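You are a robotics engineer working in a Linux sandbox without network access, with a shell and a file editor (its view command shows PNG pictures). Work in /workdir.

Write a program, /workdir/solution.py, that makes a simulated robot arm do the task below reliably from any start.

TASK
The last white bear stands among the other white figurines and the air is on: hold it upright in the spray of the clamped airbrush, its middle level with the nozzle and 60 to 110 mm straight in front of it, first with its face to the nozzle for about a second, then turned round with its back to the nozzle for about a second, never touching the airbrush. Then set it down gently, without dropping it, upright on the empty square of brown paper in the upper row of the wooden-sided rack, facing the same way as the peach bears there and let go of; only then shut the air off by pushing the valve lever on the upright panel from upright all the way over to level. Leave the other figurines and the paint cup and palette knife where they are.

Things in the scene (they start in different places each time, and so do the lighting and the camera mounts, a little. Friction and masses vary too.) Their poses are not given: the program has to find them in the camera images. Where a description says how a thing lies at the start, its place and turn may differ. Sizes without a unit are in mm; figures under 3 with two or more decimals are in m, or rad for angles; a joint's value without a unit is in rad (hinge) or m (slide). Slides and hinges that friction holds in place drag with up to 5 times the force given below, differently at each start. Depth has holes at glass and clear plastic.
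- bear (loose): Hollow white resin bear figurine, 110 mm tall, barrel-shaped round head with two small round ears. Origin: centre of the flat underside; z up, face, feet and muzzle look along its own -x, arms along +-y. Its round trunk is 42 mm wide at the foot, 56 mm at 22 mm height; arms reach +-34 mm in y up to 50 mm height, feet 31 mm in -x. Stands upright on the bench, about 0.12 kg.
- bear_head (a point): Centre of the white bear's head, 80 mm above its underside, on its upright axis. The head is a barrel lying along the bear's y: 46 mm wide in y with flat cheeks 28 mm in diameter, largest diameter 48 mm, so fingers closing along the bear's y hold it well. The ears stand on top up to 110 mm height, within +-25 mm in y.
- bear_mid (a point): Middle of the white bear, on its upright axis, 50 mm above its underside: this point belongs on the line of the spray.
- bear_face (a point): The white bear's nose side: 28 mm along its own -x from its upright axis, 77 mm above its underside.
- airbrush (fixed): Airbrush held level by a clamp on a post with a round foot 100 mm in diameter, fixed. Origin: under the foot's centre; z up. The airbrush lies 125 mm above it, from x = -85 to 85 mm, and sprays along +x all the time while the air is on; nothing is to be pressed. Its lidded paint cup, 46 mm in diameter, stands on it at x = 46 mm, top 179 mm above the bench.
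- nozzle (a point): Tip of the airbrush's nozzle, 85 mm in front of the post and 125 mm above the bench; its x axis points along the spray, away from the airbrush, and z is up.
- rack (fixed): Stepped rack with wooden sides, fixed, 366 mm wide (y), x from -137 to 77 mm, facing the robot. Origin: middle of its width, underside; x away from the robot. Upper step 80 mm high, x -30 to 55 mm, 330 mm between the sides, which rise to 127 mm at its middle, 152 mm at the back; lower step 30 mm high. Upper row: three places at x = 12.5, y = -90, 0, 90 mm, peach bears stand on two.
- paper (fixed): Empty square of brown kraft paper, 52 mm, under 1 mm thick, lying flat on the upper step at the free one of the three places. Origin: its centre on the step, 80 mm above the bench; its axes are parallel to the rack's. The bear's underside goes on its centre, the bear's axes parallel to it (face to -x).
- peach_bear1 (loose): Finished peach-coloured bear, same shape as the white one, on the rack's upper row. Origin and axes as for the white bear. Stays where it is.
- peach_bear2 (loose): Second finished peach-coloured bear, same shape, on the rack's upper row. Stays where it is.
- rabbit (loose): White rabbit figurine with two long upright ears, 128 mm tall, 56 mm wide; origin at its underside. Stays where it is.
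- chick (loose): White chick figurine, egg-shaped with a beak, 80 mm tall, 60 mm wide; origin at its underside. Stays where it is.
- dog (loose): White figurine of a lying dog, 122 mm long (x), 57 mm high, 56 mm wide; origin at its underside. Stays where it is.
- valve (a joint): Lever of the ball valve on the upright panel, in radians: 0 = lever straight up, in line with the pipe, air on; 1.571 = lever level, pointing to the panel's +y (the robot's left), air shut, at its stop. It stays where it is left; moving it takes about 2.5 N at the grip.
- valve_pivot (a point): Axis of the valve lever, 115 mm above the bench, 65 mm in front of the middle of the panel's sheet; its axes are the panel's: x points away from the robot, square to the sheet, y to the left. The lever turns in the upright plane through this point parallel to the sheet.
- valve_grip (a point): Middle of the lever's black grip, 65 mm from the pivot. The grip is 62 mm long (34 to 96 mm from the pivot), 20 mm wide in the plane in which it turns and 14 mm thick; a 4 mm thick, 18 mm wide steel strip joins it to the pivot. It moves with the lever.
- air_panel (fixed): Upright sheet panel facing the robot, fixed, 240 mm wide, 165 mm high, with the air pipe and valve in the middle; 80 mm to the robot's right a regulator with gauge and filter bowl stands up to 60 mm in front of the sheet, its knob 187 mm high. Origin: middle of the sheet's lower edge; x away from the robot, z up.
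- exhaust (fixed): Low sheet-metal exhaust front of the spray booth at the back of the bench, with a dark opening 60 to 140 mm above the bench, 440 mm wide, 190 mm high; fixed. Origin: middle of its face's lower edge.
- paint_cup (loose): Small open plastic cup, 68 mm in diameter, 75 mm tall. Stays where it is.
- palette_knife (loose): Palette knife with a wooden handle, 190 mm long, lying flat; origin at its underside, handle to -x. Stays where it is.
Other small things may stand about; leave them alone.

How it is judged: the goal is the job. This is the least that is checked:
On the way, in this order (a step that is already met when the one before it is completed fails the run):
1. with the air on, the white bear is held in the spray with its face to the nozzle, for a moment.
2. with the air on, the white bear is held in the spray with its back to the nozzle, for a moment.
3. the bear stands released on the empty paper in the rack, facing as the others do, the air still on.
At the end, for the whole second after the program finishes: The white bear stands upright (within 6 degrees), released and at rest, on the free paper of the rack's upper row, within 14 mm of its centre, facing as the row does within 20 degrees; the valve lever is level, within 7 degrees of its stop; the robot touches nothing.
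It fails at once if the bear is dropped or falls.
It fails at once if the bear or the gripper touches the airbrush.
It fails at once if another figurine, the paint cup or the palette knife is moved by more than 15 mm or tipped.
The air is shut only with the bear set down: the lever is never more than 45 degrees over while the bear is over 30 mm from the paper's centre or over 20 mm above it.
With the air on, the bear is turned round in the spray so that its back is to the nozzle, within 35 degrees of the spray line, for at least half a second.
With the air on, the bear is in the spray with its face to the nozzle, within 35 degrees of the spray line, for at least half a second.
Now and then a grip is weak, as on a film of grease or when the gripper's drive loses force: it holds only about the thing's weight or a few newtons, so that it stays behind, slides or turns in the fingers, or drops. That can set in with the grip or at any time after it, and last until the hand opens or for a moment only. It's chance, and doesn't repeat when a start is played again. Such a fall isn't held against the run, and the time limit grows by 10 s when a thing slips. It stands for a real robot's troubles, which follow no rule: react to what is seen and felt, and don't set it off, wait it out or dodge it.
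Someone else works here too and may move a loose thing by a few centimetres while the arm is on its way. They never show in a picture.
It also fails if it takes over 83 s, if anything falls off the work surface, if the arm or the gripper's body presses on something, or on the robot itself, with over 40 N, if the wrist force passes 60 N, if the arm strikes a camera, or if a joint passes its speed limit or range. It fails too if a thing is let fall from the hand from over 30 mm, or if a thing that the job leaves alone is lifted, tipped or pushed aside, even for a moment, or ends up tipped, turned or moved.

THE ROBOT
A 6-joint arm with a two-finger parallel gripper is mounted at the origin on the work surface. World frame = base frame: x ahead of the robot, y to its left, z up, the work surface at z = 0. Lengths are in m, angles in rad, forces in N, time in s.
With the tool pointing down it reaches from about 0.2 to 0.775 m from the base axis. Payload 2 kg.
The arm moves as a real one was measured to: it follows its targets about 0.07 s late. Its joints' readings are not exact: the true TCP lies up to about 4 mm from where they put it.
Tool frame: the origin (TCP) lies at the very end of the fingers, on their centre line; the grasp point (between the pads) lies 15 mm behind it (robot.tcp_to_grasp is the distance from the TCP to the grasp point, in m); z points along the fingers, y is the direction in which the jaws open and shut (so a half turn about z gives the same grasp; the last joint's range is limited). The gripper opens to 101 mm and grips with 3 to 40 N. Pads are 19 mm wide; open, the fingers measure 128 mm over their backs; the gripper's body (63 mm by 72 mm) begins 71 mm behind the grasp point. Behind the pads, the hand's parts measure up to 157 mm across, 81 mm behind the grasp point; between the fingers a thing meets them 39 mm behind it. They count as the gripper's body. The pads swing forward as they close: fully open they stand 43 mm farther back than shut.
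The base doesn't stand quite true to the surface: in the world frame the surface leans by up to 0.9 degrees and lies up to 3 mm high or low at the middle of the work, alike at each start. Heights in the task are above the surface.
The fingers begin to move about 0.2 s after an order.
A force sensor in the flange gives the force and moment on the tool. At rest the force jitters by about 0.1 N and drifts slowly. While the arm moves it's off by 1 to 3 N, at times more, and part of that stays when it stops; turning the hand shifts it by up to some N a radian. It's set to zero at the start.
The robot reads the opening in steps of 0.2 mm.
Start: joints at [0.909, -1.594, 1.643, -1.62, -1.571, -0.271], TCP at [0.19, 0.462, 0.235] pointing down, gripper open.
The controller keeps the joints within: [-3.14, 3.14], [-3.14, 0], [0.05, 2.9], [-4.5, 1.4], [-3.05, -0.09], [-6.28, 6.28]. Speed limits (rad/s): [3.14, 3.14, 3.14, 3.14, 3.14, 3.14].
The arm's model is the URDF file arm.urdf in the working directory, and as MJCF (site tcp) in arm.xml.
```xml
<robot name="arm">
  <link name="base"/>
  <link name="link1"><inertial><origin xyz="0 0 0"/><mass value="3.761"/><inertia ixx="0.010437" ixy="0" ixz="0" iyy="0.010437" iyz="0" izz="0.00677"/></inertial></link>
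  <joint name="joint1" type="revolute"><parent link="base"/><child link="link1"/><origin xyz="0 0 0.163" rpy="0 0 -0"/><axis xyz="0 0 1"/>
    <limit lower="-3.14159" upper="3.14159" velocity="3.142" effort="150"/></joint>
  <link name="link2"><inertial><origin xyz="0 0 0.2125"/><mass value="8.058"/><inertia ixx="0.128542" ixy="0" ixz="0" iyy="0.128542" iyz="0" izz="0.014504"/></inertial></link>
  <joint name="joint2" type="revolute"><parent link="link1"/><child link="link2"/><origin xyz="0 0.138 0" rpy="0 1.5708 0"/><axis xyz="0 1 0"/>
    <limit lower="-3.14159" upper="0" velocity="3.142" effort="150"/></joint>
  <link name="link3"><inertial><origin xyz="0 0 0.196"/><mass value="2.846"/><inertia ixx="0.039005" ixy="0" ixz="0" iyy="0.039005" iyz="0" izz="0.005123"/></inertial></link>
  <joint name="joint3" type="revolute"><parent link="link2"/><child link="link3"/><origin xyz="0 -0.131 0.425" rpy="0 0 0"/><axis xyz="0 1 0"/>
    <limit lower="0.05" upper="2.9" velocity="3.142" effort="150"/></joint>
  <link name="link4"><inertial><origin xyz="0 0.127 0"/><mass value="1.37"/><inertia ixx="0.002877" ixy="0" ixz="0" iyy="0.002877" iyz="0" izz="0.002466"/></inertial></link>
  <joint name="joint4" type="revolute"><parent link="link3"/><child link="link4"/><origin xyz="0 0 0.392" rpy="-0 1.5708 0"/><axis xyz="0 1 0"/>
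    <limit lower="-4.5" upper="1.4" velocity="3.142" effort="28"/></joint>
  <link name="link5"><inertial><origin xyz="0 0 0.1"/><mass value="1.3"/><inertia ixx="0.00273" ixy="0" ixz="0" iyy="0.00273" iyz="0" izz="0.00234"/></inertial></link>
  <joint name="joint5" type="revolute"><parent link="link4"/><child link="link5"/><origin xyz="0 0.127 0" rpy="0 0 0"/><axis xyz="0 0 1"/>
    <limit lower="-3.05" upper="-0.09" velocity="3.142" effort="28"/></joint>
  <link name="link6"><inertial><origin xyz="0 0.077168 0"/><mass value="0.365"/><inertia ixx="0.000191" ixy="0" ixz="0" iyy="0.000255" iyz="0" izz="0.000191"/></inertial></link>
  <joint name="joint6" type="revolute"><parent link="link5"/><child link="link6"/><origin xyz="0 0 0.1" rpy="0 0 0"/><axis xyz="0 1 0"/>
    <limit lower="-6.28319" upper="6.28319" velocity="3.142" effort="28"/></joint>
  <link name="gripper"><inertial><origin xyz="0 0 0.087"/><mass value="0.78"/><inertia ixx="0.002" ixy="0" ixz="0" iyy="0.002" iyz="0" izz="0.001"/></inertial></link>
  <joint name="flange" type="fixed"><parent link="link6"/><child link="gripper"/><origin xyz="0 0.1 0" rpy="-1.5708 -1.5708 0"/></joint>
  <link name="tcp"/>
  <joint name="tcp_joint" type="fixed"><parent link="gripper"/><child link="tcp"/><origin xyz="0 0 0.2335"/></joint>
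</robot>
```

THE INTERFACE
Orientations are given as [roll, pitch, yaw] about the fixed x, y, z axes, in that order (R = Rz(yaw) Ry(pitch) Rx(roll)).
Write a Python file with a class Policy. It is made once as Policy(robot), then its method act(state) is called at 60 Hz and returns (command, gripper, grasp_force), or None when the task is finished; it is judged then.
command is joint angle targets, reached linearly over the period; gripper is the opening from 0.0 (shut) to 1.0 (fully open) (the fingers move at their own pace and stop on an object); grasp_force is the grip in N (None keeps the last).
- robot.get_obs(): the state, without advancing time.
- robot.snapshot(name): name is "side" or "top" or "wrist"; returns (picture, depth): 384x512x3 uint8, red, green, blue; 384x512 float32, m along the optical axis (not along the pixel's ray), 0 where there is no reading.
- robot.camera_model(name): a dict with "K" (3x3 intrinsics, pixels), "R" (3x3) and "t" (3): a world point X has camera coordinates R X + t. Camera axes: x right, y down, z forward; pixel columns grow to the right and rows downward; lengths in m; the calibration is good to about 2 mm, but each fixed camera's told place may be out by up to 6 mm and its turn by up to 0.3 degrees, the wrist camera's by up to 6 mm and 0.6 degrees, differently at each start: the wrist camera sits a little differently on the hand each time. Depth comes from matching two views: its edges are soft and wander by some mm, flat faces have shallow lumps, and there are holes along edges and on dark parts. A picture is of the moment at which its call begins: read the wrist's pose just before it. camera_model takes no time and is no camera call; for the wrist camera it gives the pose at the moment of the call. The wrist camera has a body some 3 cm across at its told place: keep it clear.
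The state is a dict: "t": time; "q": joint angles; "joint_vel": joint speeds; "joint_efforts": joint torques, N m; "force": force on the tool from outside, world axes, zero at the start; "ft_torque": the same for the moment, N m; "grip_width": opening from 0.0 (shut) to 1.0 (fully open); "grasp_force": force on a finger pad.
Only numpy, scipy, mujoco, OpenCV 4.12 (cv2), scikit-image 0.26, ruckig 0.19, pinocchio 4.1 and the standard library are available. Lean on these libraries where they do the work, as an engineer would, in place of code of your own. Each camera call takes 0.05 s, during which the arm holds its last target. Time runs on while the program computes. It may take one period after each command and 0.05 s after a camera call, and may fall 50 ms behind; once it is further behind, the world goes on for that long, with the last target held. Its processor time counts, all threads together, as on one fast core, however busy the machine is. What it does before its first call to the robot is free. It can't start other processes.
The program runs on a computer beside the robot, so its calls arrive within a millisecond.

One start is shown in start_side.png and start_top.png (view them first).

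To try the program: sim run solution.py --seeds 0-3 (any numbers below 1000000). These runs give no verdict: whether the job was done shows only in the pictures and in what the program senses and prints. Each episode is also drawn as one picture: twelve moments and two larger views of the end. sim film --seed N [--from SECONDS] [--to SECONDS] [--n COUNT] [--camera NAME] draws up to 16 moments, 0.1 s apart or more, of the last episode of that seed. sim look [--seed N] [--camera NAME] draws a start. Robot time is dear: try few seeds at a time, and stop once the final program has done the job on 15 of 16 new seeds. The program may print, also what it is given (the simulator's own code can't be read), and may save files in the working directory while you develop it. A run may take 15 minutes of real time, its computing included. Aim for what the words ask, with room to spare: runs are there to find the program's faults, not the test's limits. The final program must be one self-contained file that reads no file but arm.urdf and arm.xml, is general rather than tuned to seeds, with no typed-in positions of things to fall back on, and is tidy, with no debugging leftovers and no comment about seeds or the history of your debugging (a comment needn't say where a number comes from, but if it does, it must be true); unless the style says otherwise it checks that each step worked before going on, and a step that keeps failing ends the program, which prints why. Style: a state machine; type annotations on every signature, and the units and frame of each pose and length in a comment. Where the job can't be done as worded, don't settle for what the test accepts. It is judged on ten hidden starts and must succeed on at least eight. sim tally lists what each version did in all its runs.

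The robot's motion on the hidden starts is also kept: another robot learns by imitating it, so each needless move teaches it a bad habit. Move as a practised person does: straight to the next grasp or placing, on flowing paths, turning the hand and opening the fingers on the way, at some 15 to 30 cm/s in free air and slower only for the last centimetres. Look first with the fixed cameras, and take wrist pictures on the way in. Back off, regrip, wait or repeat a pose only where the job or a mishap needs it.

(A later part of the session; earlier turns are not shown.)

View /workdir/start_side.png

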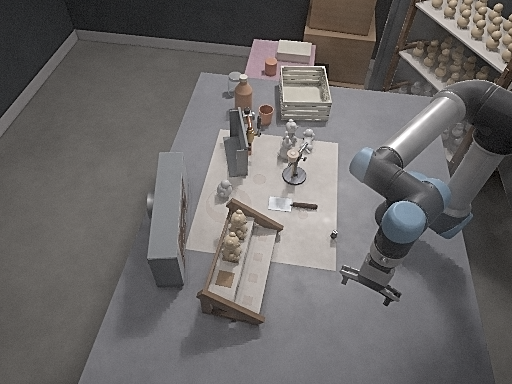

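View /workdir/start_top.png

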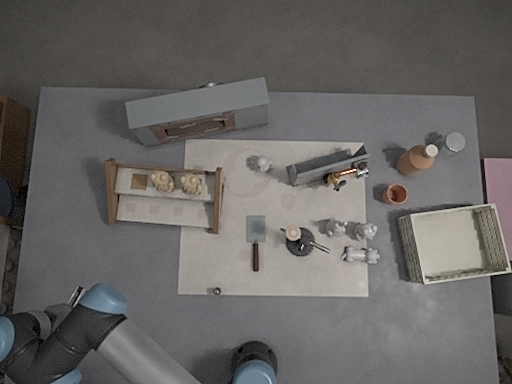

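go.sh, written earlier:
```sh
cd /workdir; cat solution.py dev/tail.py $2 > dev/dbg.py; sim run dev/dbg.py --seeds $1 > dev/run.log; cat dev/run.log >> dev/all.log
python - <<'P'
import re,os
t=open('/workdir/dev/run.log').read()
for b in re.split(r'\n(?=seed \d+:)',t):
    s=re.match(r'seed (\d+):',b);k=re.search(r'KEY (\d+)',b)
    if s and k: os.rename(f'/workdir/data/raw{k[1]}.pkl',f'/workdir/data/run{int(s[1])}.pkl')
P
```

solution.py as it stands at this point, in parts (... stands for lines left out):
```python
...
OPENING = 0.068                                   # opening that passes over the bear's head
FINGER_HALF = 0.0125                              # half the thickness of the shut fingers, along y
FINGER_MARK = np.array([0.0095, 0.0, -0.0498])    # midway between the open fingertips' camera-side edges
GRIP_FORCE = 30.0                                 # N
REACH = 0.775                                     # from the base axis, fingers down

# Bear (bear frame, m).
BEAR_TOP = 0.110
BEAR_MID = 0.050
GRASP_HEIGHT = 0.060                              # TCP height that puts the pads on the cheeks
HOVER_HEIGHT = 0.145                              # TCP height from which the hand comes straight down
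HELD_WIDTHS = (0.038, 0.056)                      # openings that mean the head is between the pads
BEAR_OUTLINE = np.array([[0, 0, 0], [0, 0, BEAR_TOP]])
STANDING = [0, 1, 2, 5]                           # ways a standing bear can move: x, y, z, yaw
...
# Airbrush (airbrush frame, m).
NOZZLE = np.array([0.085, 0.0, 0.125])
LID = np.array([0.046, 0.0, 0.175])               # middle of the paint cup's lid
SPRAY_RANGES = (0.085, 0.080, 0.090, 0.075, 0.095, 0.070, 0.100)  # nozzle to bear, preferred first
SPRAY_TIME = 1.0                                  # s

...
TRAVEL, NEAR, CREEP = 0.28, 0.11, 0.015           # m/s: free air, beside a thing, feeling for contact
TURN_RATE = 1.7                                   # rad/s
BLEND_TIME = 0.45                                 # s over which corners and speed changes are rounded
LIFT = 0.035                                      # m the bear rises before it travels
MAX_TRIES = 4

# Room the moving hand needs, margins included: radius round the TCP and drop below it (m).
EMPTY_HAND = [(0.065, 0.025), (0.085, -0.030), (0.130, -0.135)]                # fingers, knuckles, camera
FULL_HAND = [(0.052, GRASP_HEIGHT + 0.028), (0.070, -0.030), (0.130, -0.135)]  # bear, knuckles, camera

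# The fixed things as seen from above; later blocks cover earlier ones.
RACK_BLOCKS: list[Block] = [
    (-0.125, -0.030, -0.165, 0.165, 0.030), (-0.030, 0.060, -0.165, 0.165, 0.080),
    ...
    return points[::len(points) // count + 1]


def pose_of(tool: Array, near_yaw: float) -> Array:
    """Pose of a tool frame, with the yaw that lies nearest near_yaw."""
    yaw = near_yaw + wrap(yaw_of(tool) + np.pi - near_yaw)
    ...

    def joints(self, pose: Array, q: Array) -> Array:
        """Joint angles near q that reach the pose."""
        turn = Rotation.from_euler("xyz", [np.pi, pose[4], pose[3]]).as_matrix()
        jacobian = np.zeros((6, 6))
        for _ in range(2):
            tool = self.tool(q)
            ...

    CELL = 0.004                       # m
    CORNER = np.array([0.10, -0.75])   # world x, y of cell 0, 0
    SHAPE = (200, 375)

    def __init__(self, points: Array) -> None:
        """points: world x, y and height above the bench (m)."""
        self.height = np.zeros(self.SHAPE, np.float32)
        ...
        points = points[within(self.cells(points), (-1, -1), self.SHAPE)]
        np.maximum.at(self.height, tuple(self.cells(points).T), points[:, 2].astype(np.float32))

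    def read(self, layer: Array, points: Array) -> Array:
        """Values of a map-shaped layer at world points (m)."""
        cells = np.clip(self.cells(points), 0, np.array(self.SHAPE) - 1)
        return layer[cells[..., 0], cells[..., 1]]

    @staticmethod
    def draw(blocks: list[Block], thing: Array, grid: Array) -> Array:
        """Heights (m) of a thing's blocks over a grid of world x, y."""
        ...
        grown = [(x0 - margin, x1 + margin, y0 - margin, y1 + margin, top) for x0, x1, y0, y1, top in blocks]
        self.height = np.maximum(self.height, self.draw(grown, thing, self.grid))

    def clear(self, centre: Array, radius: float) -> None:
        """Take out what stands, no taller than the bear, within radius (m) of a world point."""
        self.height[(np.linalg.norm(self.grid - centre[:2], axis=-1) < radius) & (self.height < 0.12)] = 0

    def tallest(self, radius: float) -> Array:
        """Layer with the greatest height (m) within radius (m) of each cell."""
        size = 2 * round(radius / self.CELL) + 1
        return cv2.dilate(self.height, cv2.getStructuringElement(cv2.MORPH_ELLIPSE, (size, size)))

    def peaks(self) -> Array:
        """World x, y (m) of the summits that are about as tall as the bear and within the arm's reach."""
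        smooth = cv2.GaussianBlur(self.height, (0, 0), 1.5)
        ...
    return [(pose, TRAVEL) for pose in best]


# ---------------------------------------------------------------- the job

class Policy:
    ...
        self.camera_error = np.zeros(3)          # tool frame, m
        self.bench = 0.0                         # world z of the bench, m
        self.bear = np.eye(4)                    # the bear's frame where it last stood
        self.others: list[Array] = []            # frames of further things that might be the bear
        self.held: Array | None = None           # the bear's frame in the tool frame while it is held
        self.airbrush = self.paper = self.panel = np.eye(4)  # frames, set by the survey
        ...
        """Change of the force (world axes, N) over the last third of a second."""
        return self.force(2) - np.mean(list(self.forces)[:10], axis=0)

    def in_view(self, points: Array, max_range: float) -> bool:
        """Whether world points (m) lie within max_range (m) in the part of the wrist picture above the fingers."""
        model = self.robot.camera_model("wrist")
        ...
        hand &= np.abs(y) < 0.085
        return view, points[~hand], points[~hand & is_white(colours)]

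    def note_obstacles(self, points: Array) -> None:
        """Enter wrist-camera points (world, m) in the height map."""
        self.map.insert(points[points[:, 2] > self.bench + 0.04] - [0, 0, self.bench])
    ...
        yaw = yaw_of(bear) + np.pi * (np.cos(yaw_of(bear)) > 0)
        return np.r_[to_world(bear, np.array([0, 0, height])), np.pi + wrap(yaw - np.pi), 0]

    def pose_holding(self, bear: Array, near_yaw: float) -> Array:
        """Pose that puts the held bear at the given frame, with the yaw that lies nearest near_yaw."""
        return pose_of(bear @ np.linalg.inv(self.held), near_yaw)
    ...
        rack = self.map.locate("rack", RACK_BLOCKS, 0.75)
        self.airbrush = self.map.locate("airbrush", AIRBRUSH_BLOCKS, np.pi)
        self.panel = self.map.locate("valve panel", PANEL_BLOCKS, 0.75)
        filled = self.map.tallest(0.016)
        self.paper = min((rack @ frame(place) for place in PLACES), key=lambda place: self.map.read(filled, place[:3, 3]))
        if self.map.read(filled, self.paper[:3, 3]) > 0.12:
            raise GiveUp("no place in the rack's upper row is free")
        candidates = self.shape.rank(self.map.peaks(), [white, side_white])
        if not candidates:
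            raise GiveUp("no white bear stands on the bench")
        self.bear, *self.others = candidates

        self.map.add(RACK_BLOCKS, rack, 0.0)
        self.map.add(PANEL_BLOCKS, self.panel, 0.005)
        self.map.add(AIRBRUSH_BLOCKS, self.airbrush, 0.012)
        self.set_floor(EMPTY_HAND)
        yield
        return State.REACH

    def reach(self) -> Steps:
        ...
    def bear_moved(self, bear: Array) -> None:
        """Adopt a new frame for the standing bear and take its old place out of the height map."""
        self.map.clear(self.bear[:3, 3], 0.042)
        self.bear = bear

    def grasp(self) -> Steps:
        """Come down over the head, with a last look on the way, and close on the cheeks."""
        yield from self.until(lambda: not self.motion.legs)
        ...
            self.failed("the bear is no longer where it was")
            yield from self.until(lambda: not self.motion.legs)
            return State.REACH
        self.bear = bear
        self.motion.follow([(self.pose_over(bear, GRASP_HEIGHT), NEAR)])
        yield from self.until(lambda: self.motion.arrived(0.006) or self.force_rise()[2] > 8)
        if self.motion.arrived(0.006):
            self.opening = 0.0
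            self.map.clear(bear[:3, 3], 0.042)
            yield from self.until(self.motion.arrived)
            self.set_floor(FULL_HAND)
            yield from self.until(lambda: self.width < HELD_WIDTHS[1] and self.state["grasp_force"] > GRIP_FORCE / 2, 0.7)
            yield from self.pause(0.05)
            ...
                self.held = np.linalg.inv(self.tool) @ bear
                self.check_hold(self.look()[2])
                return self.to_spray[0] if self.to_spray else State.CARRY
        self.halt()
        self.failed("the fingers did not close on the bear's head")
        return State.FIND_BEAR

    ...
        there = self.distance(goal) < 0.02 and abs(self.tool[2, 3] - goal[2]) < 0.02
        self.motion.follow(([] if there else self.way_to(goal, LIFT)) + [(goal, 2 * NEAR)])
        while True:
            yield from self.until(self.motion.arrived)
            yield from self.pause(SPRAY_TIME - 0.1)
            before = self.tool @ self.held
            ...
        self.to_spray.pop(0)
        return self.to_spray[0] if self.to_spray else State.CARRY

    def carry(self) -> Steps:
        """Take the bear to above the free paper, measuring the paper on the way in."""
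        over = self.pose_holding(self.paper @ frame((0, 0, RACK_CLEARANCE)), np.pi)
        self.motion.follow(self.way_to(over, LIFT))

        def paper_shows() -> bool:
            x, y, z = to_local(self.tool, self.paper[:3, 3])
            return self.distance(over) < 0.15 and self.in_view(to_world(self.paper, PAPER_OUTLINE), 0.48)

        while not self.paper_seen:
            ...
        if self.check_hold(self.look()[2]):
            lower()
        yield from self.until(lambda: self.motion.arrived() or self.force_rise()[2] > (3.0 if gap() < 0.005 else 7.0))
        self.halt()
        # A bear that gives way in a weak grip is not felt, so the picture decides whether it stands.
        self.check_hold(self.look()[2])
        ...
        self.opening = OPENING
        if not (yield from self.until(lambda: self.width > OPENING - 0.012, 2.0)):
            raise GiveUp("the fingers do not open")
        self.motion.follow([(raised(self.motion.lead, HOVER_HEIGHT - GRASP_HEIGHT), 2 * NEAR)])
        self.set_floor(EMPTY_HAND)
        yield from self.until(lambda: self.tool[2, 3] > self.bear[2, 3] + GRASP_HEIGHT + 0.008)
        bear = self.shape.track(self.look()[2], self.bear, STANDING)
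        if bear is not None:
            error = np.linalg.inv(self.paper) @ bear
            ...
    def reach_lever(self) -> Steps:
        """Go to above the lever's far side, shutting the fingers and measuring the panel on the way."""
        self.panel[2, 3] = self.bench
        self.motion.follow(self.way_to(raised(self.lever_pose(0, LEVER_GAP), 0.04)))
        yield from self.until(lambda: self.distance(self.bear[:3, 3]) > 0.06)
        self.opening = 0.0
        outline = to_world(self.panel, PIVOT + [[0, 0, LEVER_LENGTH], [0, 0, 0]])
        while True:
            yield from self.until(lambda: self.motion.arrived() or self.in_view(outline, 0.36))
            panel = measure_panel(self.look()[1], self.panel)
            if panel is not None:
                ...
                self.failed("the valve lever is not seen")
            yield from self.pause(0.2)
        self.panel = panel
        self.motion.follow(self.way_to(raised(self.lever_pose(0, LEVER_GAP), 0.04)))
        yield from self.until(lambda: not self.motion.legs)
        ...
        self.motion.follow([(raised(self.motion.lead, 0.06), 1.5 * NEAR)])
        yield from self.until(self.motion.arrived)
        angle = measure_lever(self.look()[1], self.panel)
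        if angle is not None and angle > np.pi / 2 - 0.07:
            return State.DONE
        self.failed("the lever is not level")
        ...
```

```bash
cd /workdir; cp solution.py dev/v1.py; python - <<'E'
t=open('solution.py').read()
def rep(a,b):
    global t
    assert t.count(a)==1,(t.count(a),a)
    t=t.replace(a,b)
def cut(a,b,new):
    global t
    assert t.count(a)==1,(t.count(a),a)
    i=t.index(a);j=t.index(b,i) if b else len(t)
    t=t[:i]+new+t[j:]
cut("# Room the moving hand needs","# The fixed things as seen",'''SPARE = 0.030                                     # m of sideways room that routes try to keep
HEADROOM = 0.022                                  # m that routes keep above things

''')
rep("GRASP_HEIGHT = 0.060                              # TCP height that puts the pads on the cheeks\n",
"""BEAR_HEAD = np.array([0, 0, 0.080])
BEAR_RADIUS = 0.034
GRASP_DEPTH = 0.020                               # the TCP lies this far past the head's centre when the pads are on the cheeks
""")
rep("HOVER_HEIGHT = 0.145                              # TCP height from which the hand comes straight down\n",
"HOVER = 0.085                                     # height over the grasp from which the hand comes straight down\n")
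rep("GRIP_FORCE = 30.0","CAMERA = np.array([0.100, -0.022, -0.174])        # middle of the wrist camera\nGRIP_FORCE = 30.0")
rep("LIFT = 0.035 ","LIFT = 0.025 ")
rep('''def pose_of(''','''def tool_at(pose: Array) -> Array:
    """Tool frame of a pose."""
    tool = frame(pose[:3])
    tool[:3, :3] = Rotation.from_euler("xyz", [np.pi, pose[4], pose[3]]).as_matrix()
    return tool


def pose_of(''')
rep('''        turn = Rotation.from_euler("xyz", [np.pi, pose[4], pose[3]]).as_matrix()
''','''        turn = tool_at(pose)[:3, :3]
''')
rep('''    SHAPE = (200, 375)
''','''    SHAPE = (200, 375)
    LEVELS = 0.02 + 0.01 * np.arange(23)  # heights (m) at which sideways room is worked out
''')
cut("    def tallest(","    def peaks(",'''    def refresh(self) -> None:
        """Work out, for each level and cell, the distance (m) to the nearest thing that reaches that level."""
        self.room = np.stack([cv2.distanceTransform((self.height < level).view(np.uint8), cv2.DIST_L2, 5)
                              for level in self.LEVELS]) * self.CELL

    def room_at(self, points: Array) -> Array:
        """Sideways room (m) round points given as world x, y and height above the bench (m)."""
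        level = np.clip(((points[..., 2] - self.LEVELS[0]) / 0.01).astype(int), 0, len(self.LEVELS) - 1)
        cells = self.cells(points)
        return self.room[level, cells[..., 0].clip(0, self.SHAPE[0] - 1), cells[..., 1].clip(0, self.SHAPE[1] - 1)]

''')
cut("    def read(self, layer","    @staticmethod","")
cut("def taut(","# ---------------------------------------------------------------- the job",'''def hand_parts(width: float, held: Array | None) -> Array:
    """The undersides of the hand at this finger gap (m), and of what it holds, as discs: tool x, y, z and radius (m)."""
    parts = [[0, side * (width / 2 + 0.007), -0.005, 0.012] for side in (1, -1)]     # fingertips
    parts += [[0, side * (width / 2 + 0.014), -0.058, 0.016] for side in (1, -1)]    # knuckles
    parts += [[x, y, -0.086, 0.021] for x in (0.013, -0.013) for y in (0.017, -0.017)]  # body
    parts += [[0, 0, -0.160, 0.042], [*CAMERA + [0, 0, 0.015], 0.020]]
    if held is not None:
        parts.append([*held[:3, 3], BEAR_RADIUS])
    return np.array(parts)


def route(start: Array, goal: Array, room: Callable[[Array, Array], Array], via: Array | None) -> list[Leg]:
    """The short, smooth way between two poses that best keeps SPARE room, as a cubic Bezier curve.

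    room gives the hand's sideways room (m) along paths of TCP positions (world, m) with their yaws and pitches.
    via, if given, is a world x, y (m) to pass over.
    """
    share = np.linspace(0, 1, 28)
    basis = np.column_stack([(1 - share) ** 3, 3 * share * (1 - share) ** 2, 3 * share ** 2 * (1 - share), share ** 3])
    turns = start[3:] + np.outer(np.minimum(share / 0.85, 1), goal[3:] - start[3:])
    span = goal[:3] - start[:3]
    straight = start[:3] + np.outer(share, span)

    def cheapest(bends: Array) -> tuple[Array, Array]:
        """Best of the given shifts (m) of the two inner control points, and its path."""
        paths = straight + basis[:, 1:3] @ bends
        lengths = np.linalg.norm(np.diff(paths, axis=1), axis=2)
        lack = np.maximum(1 - room(paths, turns) / SPARE, 0)
        lack += np.maximum(min(start[2], goal[2]) - paths[..., 2], 0) / 0.005  # no sagging
        penalty = 2 * lack ** 2 + 20 * lack ** 6
        cost = np.sum(lengths * (1 + (penalty[:, 1:] + penalty[:, :-1]) / 2), axis=1)
        if via is not None:
            cost += 3 * np.maximum(np.linalg.norm(paths[..., :2] - via, axis=2).min(axis=1) - 0.035, 0)
        return bends[np.argmin(cost)], paths[np.argmin(cost)]

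    size = np.clip(np.linalg.norm(span), 0.05, 0.4)
    across = np.array([-span[1], span[0], 0]) / max(np.hypot(*span[:2]), 1e-6)
    shifts = [size * (side * across + [0, 0, up]) for side in (0, 0.15, -0.15, 0.4, -0.4) for up in (0, 0.2, 0.5, 0.9)]
    bend, path = cheapest(np.array([[first, second] for first in shifts for second in shifts]))
    random = np.random.default_rng(0)
    for spread in (0.2, 0.12, 0.07, 0.04):
        bend, path = cheapest(np.concatenate([[bend], bend + random.normal(0, spread * size, (80, 2, 3))]))
    return [(pose, TRAVEL) for pose in np.hstack([path, turns])]


''')
cut("    def in_view(","    def look(",'''    def in_view(self, points: Array, max_range: float, last_row: float = 220) -> bool:
        """Whether world points (m) lie within max_range (m) and in the wrist picture; the fingers begin below row 220."""
        model = self.robot.camera_model("wrist")
        image = (points @ model["R"].T + model["t"]) @ model["K"].T
        inside = within(image[:, :2] / image[:, 2:], (45, 25), (467, last_row))
        return bool(np.all(inside & (image[:, 2] < max_range)))

''')
cut("    def note_obstacles(","    def pose_holding(",'''    def room(self, paths: Array, turns: Array, headroom: float = HEADROOM) -> Array:
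        """Sideways room (m) of the hand along paths of TCP positions (world, m) with their yaws and pitches.

        Things that come within headroom (m) from below count too.
        """
        parts = hand_parts(self.opening if self.held is None else self.width, self.held)
        turned = Rotation.from_euler("xyz", np.column_stack([np.full(len(turns), np.pi), turns[:, ::-1]])).as_matrix()
        offsets = (turned @ parts[:, :3].T).transpose(0, 2, 1) - [0, 0, self.bench + headroom]
        return (self.map.room_at(paths[..., None, :] + offsets) - parts[:, 3]).min(axis=-1)

    def roomiest(self, poses: list[Array], enough: float) -> Array:
        """The first of the poses that leaves the hand enough room (m), or else the one that leaves most."""
        table = np.array(poses)
        return poses[int(np.argmax(np.minimum(self.room(table[:, :3], table[:, 3:], 0.005), enough)))]

    def way_to(self, goal: Array, lift: float = 0.0, via: Array | None = None) -> list[Leg]:
        """Legs from the lead pose straight up by lift (m) and on to the goal pose, passing over via (world x, y, m)."""
        return route(raised(self.motion.lead, lift), goal, self.room, via)

    def grasp_pose(self, bear: Array) -> Array:
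        """Pose with the pads on the bear's cheeks and the camera on the robot's side, leaning only if room is short."""
        yaw = np.pi + wrap(yaw_of(bear) - np.pi * (np.cos(yaw_of(bear)) < 0))
        poses = [np.r_[to_world(bear, BEAR_HEAD), yaw, lean] for lean in (0, 0.12, -0.12, 0.24, -0.24, 0.36)]
        return self.roomiest([pose + np.r_[GRASP_DEPTH * tool_at(pose)[:3, 2], 0, 0] for pose in poses], 0.012)

''')
rep('''        filled = self.map.tallest(0.016)
        self.paper = min((rack @ frame(place) for place in PLACES), key=lambda place: self.map.read(filled, place[:3, 3]))
        if self.map.read(filled, self.paper[:3, 3]) > 0.12:
            raise GiveUp("no place in the rack's upper row is free")
''','''        heights = [np.median(points[within(to_local(rack, points) - place, (-0.02, -0.02, -1), (0.02, 0.02, 1)), 2])
                   for place in PLACES]
        if min(heights) > 0.1:
            raise GiveUp("no place in the rack's upper row is free")
        self.paper = rack @ frame(PLACES[int(np.argmin(heights))])
''')
rep("self.panel, 0.005)","self.panel, 0.008)")
cut("        self.set_floor(EMPTY_HAND)\n        yield\n        return State.REACH","    def carry(",'''        self.adopt(self.bear)
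        yield
        return State.REACH

    def adopt(self, bear: Array, points: Array | None = None) -> None:
        """Take a new frame for the standing bear, and what a wrist picture's points (m) show, into the map; plan the grasp."""
        if points is not None:
            self.map.insert(points[points[:, 2] > self.bench + 0.04] - [0, 0, self.bench])
        for place in (self.bear, bear):
            self.map.clear(place[:3, 3], 0.042, place[2, 3] - self.bench)
        self.map.refresh()
        self.bear, self.opening = bear, OPENING
        self.grip = self.grasp_pose(bear)

    def reach(self) -> Steps:
        """Go to above the bear, passing over the airbrush and measuring both on the way."""
        via = None if self.airbrush_seen else self.airbrush[:2, 3] + [0.035, 0]
        self.motion.follow(self.way_to(raised(self.grip, HOVER), via=via))

        def airbrush_shows() -> bool:
            return not self.airbrush_seen and self.in_view(to_world(self.airbrush, AIRBRUSH_OUTLINE), 0.38)

        def bear_shows() -> bool:
            return self.distance(self.grip) < 0.17 and self.in_view(to_world(self.bear, BEAR_OUTLINE), 0.5)

        while True:
            yield from self.until(lambda: self.motion.arrived() or airbrush_shows() or self.airbrush_seen and bear_shows())
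            arrived, seek_bear = self.motion.arrived(), bear_shows() or self.motion.arrived()
            _, points, white = self.look()
            airbrush = None if self.airbrush_seen else measure_airbrush(points, self.airbrush)
            if airbrush is not None:
                self.airbrush, self.airbrush_seen, self.bench = airbrush, True, airbrush[2, 3]
            bear = self.shape.search(white, self.bear[:3, 3]) if seek_bear and self.airbrush_seen else None
            if bear is not None:
                yield
                self.adopt(bear, points)
                yield
                self.motion.follow(self.way_to(raised(self.grip, HOVER)))
                return State.GRASP
            if not arrived:
                yield from self.pause(0.2)
            elif not self.airbrush_seen:
                self.failed("the airbrush is not seen")
                self.motion.follow(self.way_to(np.r_[via, self.bench + 0.27, np.pi, 0]))
            elif self.distance(self.grip) > 0.02:
                return State.REACH
            else:
                self.failed("the thing below the hand is not the white bear")
                if not self.others:
                    raise GiveUp("the white bear is nowhere to be seen")
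                self.map.insert(points - [0, 0, self.bench])
                self.bear = self.others.pop(0)
                self.adopt(self.bear)
                return State.REACH

    def grasp(self) -> Steps:
        """Come down over the head, with a last look just above the ears, and close on the cheeks."""
        while True:
            self.motion.legs.append((self.grip, NEAR))
            yield from self.until(lambda: len(self.motion.legs) < 2 and self.motion.lead[2] < self.grip[2] + 0.04)
            _, points, white = self.look()
            bear = self.shape.track(white, self.bear, STANDING)
            if bear is not None and np.linalg.norm(bear[:3, 3] - self.bear[:3, 3]) < 0.006:
                break
            self.halt()
            self.failed("the bear is no longer where it was")
            yield
            bear = self.shape.search(white, self.bear[:3, 3])
            if bear is None:
                return State.FIND_BEAR
            self.adopt(bear, points)
            self.motion.follow([(raised(self.grip, HOVER - 0.01), NEAR)])
        self.grip = pose_of(bear @ np.linalg.inv(self.bear) @ tool_at(self.grip), self.grip[3])
        self.bear = bear
        self.motion.follow([(self.grip, NEAR)])
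        yield from self.until(lambda: self.motion.arrived(0.006) or self.force_rise()[2] > 8)
        if self.motion.arrived(0.006):
            self.opening = 0.0
            yield from self.until(lambda: self.width < HELD_WIDTHS[1] and self.state["grasp_force"] > GRIP_FORCE / 2, 0.8)
            yield from self.pause(0.05)
            if HELD_WIDTHS[0] < self.width < HELD_WIDTHS[1]:
                self.held = np.linalg.inv(self.tool) @ bear
                self.check_hold(self.look()[2])
                return self.to_spray[0] if self.to_spray else State.CARRY
        self.halt()
        self.failed("the fingers did not close on the bear's head")
        return State.FIND_BEAR

    def spray(self) -> Steps:
        """Hold the bear upright in front of the nozzle, face or back to it, for SPRAY_TIME."""
        facing = np.pi * (self.phase is State.SPRAY_BACK)
        spots = [self.airbrush @ frame(NOZZLE + [reach, 0, 0] - BEAR_MID, facing) for reach in SPRAY_RANGES]
        spot = max(spots, key=lambda spot: min(self.map.room_at(spot[:3, 3] - [0, 0, self.bench + 0.01]), BEAR_RADIUS + 0.02))

        # The hand's yaw stays within a half turn of pi, which keeps the last joint inside its range.
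        goal = self.pose_holding(spot, np.pi)
        if np.linalg.norm((self.tool @ self.held)[:3, 3] - spot[:3, 3]) < 0.015:
            yaws = np.linspace(yaw_of(self.tool @ self.held), yaw_of(self.tool @ self.held) + goal[3] - self.motion.lead[3], 13)
            sweep = np.linspace(self.motion.lead[3], goal[3], 13)
            self.motion.follow([(self.pose_holding(frame(spot[:3, 3], yaw), near), NEAR) for yaw, near in zip(yaws[1:-1], sweep[1:-1])]
                               + [(goal, NEAR)])
        else:
            self.motion.follow(self.way_to(goal, LIFT))
        while True:
            yield from self.until(self.motion.arrived)
            yield from self.pause(SPRAY_TIME - 0.1)
            self.check_hold(self.look()[2])
            bear = self.tool @ self.held
            if np.linalg.norm(to_world(bear, BEAR_MID) - to_world(spot, BEAR_MID)) < 0.007 and tilt_of(bear) < 0.1:
                break
            self.failed("the bear shifted in the fingers")
            self.motion.follow([(self.pose_holding(spot, goal[3]), NEAR)])
        self.to_spray.pop(0)
        return self.to_spray[0] if self.to_spray else State.CARRY

''')
rep("BEAR_MID = 0.050","BEAR_MID = np.array([0, 0, 0.050])")
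rep("SPRAY_RANGES = ","AIRBRUSH_OUTLINE = np.array([[-0.085, 0, 0.125], NOZZLE, LID + [0.025, 0, 0]])\nSPRAY_RANGES = ")
cut("    def clear(","    def refresh(",'''    def clear(self, foot: Array, radius: float, level: float) -> None:
        """Take out a bear that stands at level (m above the bench) within radius (m) of a world point."""
        bear = (np.linalg.norm(self.grid - foot[:2], axis=-1) < radius) & (self.height < level + BEAR_TOP + 0.012)
        self.height[bear] = np.minimum(self.height[bear], level)

''')
rep("        self.others: list","        self.grip = np.zeros(5)                  # pose in which to grasp it there\n        self.others: list")
rep("self.motion.follow(self.way_to(over, LIFT))","self.motion.follow(self.way_to(over, LIFT * (self.tool[2, 3] < self.bench + 0.1)))")
rep("            x, y, z = to_local(self.tool, self.paper[:3, 3])\n","")
rep('''HOVER_HEIGHT - GRASP_HEIGHT), 2 * NEAR)])
        self.set_floor(EMPTY_HAND)
        yield from self.until(lambda: self.tool[2, 3] > self.bear[2, 3] + GRASP_HEIGHT + 0.008)
''','''HOVER), 2 * NEAR)])
        start = self.tool[2, 3]
        yield from self.until(lambda: self.tool[2, 3] > start + 0.005)
''')
rep('''        self.set_floor(EMPTY_HAND)
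        yield from self.until(self.motion.arrived)
        white''','''        yield from self.until(self.motion.arrived)
        white''')
rep("                self.bear = bear\n                return State.REACH\n        raise","                self.adopt(bear)\n                return State.REACH\n        raise")
t=t.replace("raised(self.lever_pose(0, LEVER_GAP), 0.04)","raised(self.lever_pose(0, LEVER_GAP), 0.05)")
rep("self.in_view(outline, 0.36))","self.in_view(outline, 0.38, 265))")
rep('''        self.halt()
        self.motion.follow([(raised(self.motion.lead, 0.06)''','''        felt = not self.motion.arrived()
        self.halt()
        self.motion.follow([(raised(self.motion.lead, 0.06)''')
rep("angle > np.pi / 2 - 0.07","angle > np.pi / 2 - (0.09 if felt else 0.04)")
open('solution.py','w').write(t)
E
cat >> dev/tail.py <<'E'
_r=route
def route(a,b,room,via):
    t0=_tm.process_time();L=_r(a,b,room,via);P=np.array([l[0] for l in L]);c=room(P[:,:3],P[:,3:])
    print('    route len %.2f direct %.2f zmax %.3f room %s goal %s ms %d'%(np.linalg.norm(np.diff(P[:,:3],axis=0),axis=1).sum(),np.linalg.norm((b-a)[:3]),P[:,2].max(),np.minimum(c[::3]*1e3,99).round().astype(int),b[3:].round(2),(_tm.process_time()-t0)*1e3));return L
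E
bash dev/go.sh 2-3; grep -v match dev/run.log; bash dev/go.sh 14;  cat dev/run.log; cd dev;python plot.py 14; cp ../pics/a.png ../pics/b.png; python plot.py 2
```

View /workdir/pics/b.png

```text
seed 2: ran (21.42 s, 0.14 s of it while the program computed)
  peaks (forces smoothed over 0.04 s; joint_speed as a share of its limit): {'wrist_N': 16.14, 'joint_speed': 0.54}; upsets: ['bear was moved 19 mm at 3.4 s']
  printed:
    0.0 SURVEY w 100.9 f 0.0 held None
        route len 0.83 direct 0.79 zmax 0.247 room [99 99 99 99 99 99 99 99 41 17] goal [3.14 0.12] ms 16
    0.31 REACH w 100.9 f 0.0 held None
        measure_airbrush [ 405.6 -205.1    7.3   60.6    0. ] guess [ 416.  -210.     0.    65.8    0. ]
        route len 0.01 direct 0.01 zmax 0.160 room [32 29 25 25 21 17 17 13 14 14] goal [2.9 0. ] ms 15
    3.29 GRASP w 68.0 f 0.0 held None
    3.9 s: the bear is no longer where it was.
        route len 0.29 direct 0.20 zmax 0.155 room [ 0 13 30 21 11  0 13 19 32 36] goal [4.2 0. ] ms 16
    5.49 SPRAY_FACE w 45.4 f 31.4 held [ 0.2  0.  60.2]
    7.94 SPRAY_BACK w 45.4 f 31.1 held [ 0.2  0.  60.2]
        route len 0.44 direct 0.41 zmax 0.291 room [36 84 79 72 77 42 99 99 98 34] goal [3.08 0.  ] ms 11
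    11.09 CARRY w 45.4 f 31.2 held [ 0.2  0.  60.2]
        measure_paper [594.6 320.1  84.6  -3.4   0. ] guess [600.5 317.3  80.   -3.4   0. ]
        route len 0.07 direct 0.07 zmax 0.288 room [99 99 98 95 91 86 80 79 31 31] goal [3.08 0.  ] ms 16
    12.78 SET_DOWN w 45.4 f 31.1 held [ 0.2  0.  60.2]
    14.31 RELEASE w 45.4 f 32.0 held None
        route len 0.55 direct 0.55 zmax 0.250 room [99 99 99 99 99 99 99 99 99 53] goal [3.11 0.  ] ms 12
    15.11 REACH_LEVER w 68.0 f 0.0 held None
        measure_panel [ 659.5 -189.8    6.6   -1.5    0. ] guess [ 668.  -194.     7.3   -1.7    0. ]
        route len 0.10 direct 0.10 zmax 0.251 room [99 99 99 99 99 99 99 99 99  4] goal [3.12 0.  ] ms 15
    17.14 PUSH_LEVER w -0.0 f 0.0 held None
        measure_lever 1.563244580968915 guess [ 659.5 -189.8    6.6   -1.5    0. ]
    Done: the bear is sprayed and racked, and the air is off.
    20.07 DONE w -0.0 f 0.0 held None
    KEY 457566
seed 3: ran (22.17 s, 0.33 s of it while the program computed)
  peaks (forces smoothed over 0.04 s; joint_speed as a share of its limit): {'wrist_N': 10.2, 'joint_speed': 0.54}; upsets: ['bear was moved 25 mm at 2.9 s']
  printed:
    0.0 SURVEY w 100.9 f 0.0 held None
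        route len 0.88 direct 0.86 zmax 0.235 room [99 99 99 99 99 99 99 85 99 80] goal [3.14 0.  ] ms 15
    0.28 REACH w 100.9 f 0.0 held None
        measure_airbrush [406.2  -3.3   6.2  66.1   0. ] guess [408.   -6.    0.   65.8   0. ]
        route len 0.06 direct 0.06 zmax 0.166 room [97 98 99 78 79 80 81 82 87 89] goal [3.41 0.  ] ms 14
    3.19 GRASP w 68.0 f 0.0 held None
        route len 0.51 direct 0.48 zmax 0.152 room [33 50 68 48 29 37 31 29 28 44] goal [4.3 0. ] ms 20
    4.88 SPRAY_FACE w 45.4 f 31.2 held [ 0.2  0.2 60.3]
    8.07 SPRAY_BACK w 45.4 f 30.7 held [ 0.2  0.2 60.3]
        route len 0.36 direct 0.32 zmax 0.288 room [44 38 61 60 35 99 99 99 66 27] goal [3.11 0.  ] ms 16
    11.21 CARRY w 45.4 f 30.8 held [ 0.2  0.2 60.3]
        measure_paper [559.4 429.8  82.6  -1.7   0. ] guess [564.5 433.6  80.   -1.7   0. ]
        route len 0.07 direct 0.07 zmax 0.286 room [97 92 88 84 79 71 66 56 31 30] goal [3.11 0.  ] ms 12
    12.69 SET_DOWN w 45.4 f 30.6 held [ 0.2  0.2 60.3]
    14.11 RELEASE w 45.4 f 32.0 held None
        route len 0.76 direct 0.76 zmax 0.246 room [99 99 99 99 99 99 99 99 99 54] goal [3.32 0.  ] ms 15
    14.91 REACH_LEVER w 68.0 f 0.0 held None
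        measure_panel [ 637.9 -269.3    8.2   11.8    0. ] guess [ 644.  -282.     6.2   10.3    0. ]
        route len 0.09 direct 0.09 zmax 0.245 room [99 99 99 99 99 99 99 99 99 99] goal [3.35 0.  ] ms 12
    17.66 PUSH_LEVER w -0.0 f 0.0 held None
        measure_lever 1.5692252811544303 guess [ 637.9 -269.3    8.2   11.8    0. ]
    Done: the bear is sprayed and racked, and the air is off.
    20.61 DONE w -0.0 f 0.0 held None
    KEY 853210
seed 2 drawn, picture: /workdir/pics/film_27_2.png
seed 3 drawn, picture: /workdir/pics/film_27_3.png
2 run
seed 14: ran (22.26 s, 0.23 s of it while the program computed)
  peaks (forces smoothed over 0.04 s; joint_speed as a share of its limit): {'wrist_N': 16.6, 'joint_speed': 0.66}
  printed:
    0.0 SURVEY w 100.9 f 0.0 held None
        route len 0.83 direct 0.82 zmax 0.241 room [99 99 99 99 99 99 99 99 29  8] goal [3.14 0.36] ms 18
    0.25 REACH w 100.9 f 0.0 held None
        measure_airbrush [ 422.8 -173.6    7.7   65.9    0. ] guess [ 428.  -178.     0.    69.2    0. ]
        match True [ 553.1 -260.8    8.1   31.     0. ] 571 0.88
        route len 0.08 direct 0.07 zmax 0.184 room [34 41 38 28 22 20 16 11 10  2] goal [3.68 0.36] ms 12
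    3.03 GRASP w 68.0 f 0.0 held None
        match True [ 555.6 -259.9    9.3   31.1    0. ] 933 0.92
        match True [ 555.8 -260.     9.5   30.8    0.3] 890 0.96
        route len 0.34 direct 0.26 zmax 0.197 room [-6 16 26 26 23 34 34 35 28 42] goal [4.29 0.36] ms 15
    4.87 SPRAY_FACE w 45.4 f 30.1 held [28.4  0.2 55. ]
        match True [492.1 -18.4  82.8  65.8   0.3] 876 0.96
    7.47 SPRAY_BACK w 45.4 f 29.8 held [28.4  0.2 55. ]
        match True [ 491.8  -18.4   82.8 -114.4    0.2] 869 0.95
        route len 0.49 direct 0.45 zmax 0.299 room [42 65 61 63 53 36 99 99 99 48] goal [3.11 0.36] ms 23
    10.6 CARRY w 45.4 f 29.8 held [28.4  0.2 55. ]
        measure_paper [561.4 395.3  84.3  -1.7   0. ] guess [567.2 403.6  80.   -1.7   0. ]
        route len 0.01 direct 0.01 zmax 0.276 room [48 48 47 47 43 43 43 43 43 38] goal [3.11 0.36] ms 15
    12.87 SET_DOWN w 45.4 f 29.8 held [28.4  0.2 55. ]
        match True [561.5 395.  158.9  -1.9   0.4] 866 0.96
        match True [561.1 395.   84.2  -2.2   0.5] 894 0.96
    14.42 RELEASE w 45.4 f 30.5 held None
        match True [561.1 394.8  84.2  -1.8   0. ] 872 0.97
        route len 0.70 direct 0.70 zmax 0.250 room [99 99 99 99 99 99 99 99 99 54] goal [2.9 0. ] ms 17
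    15.22 REACH_LEVER w 68.0 f 0.0 held None
        measure_panel [ 654.7 -278.2    8.2  -15.3    0. ] guess [ 660.  -282.     7.7  -13.8    0. ]
        route len 0.12 direct 0.12 zmax 0.249 room [99 99 99 99 99 99 99 99 99 99] goal [2.87 0.  ] ms 16
    17.77 PUSH_LEVER w -0.0 f 0.0 held None
        measure_lever 1.5640459775578792 guess [ 654.7 -278.2    8.2  -15.3    0. ]
    Done: the bear is sprayed and racked, and the air is off.
    20.77 DONE w -0.0 f 0.0 held None
    KEY 550849
seed 14 drawn, picture: /workdir/pics/film_28_14.png
1 run
```

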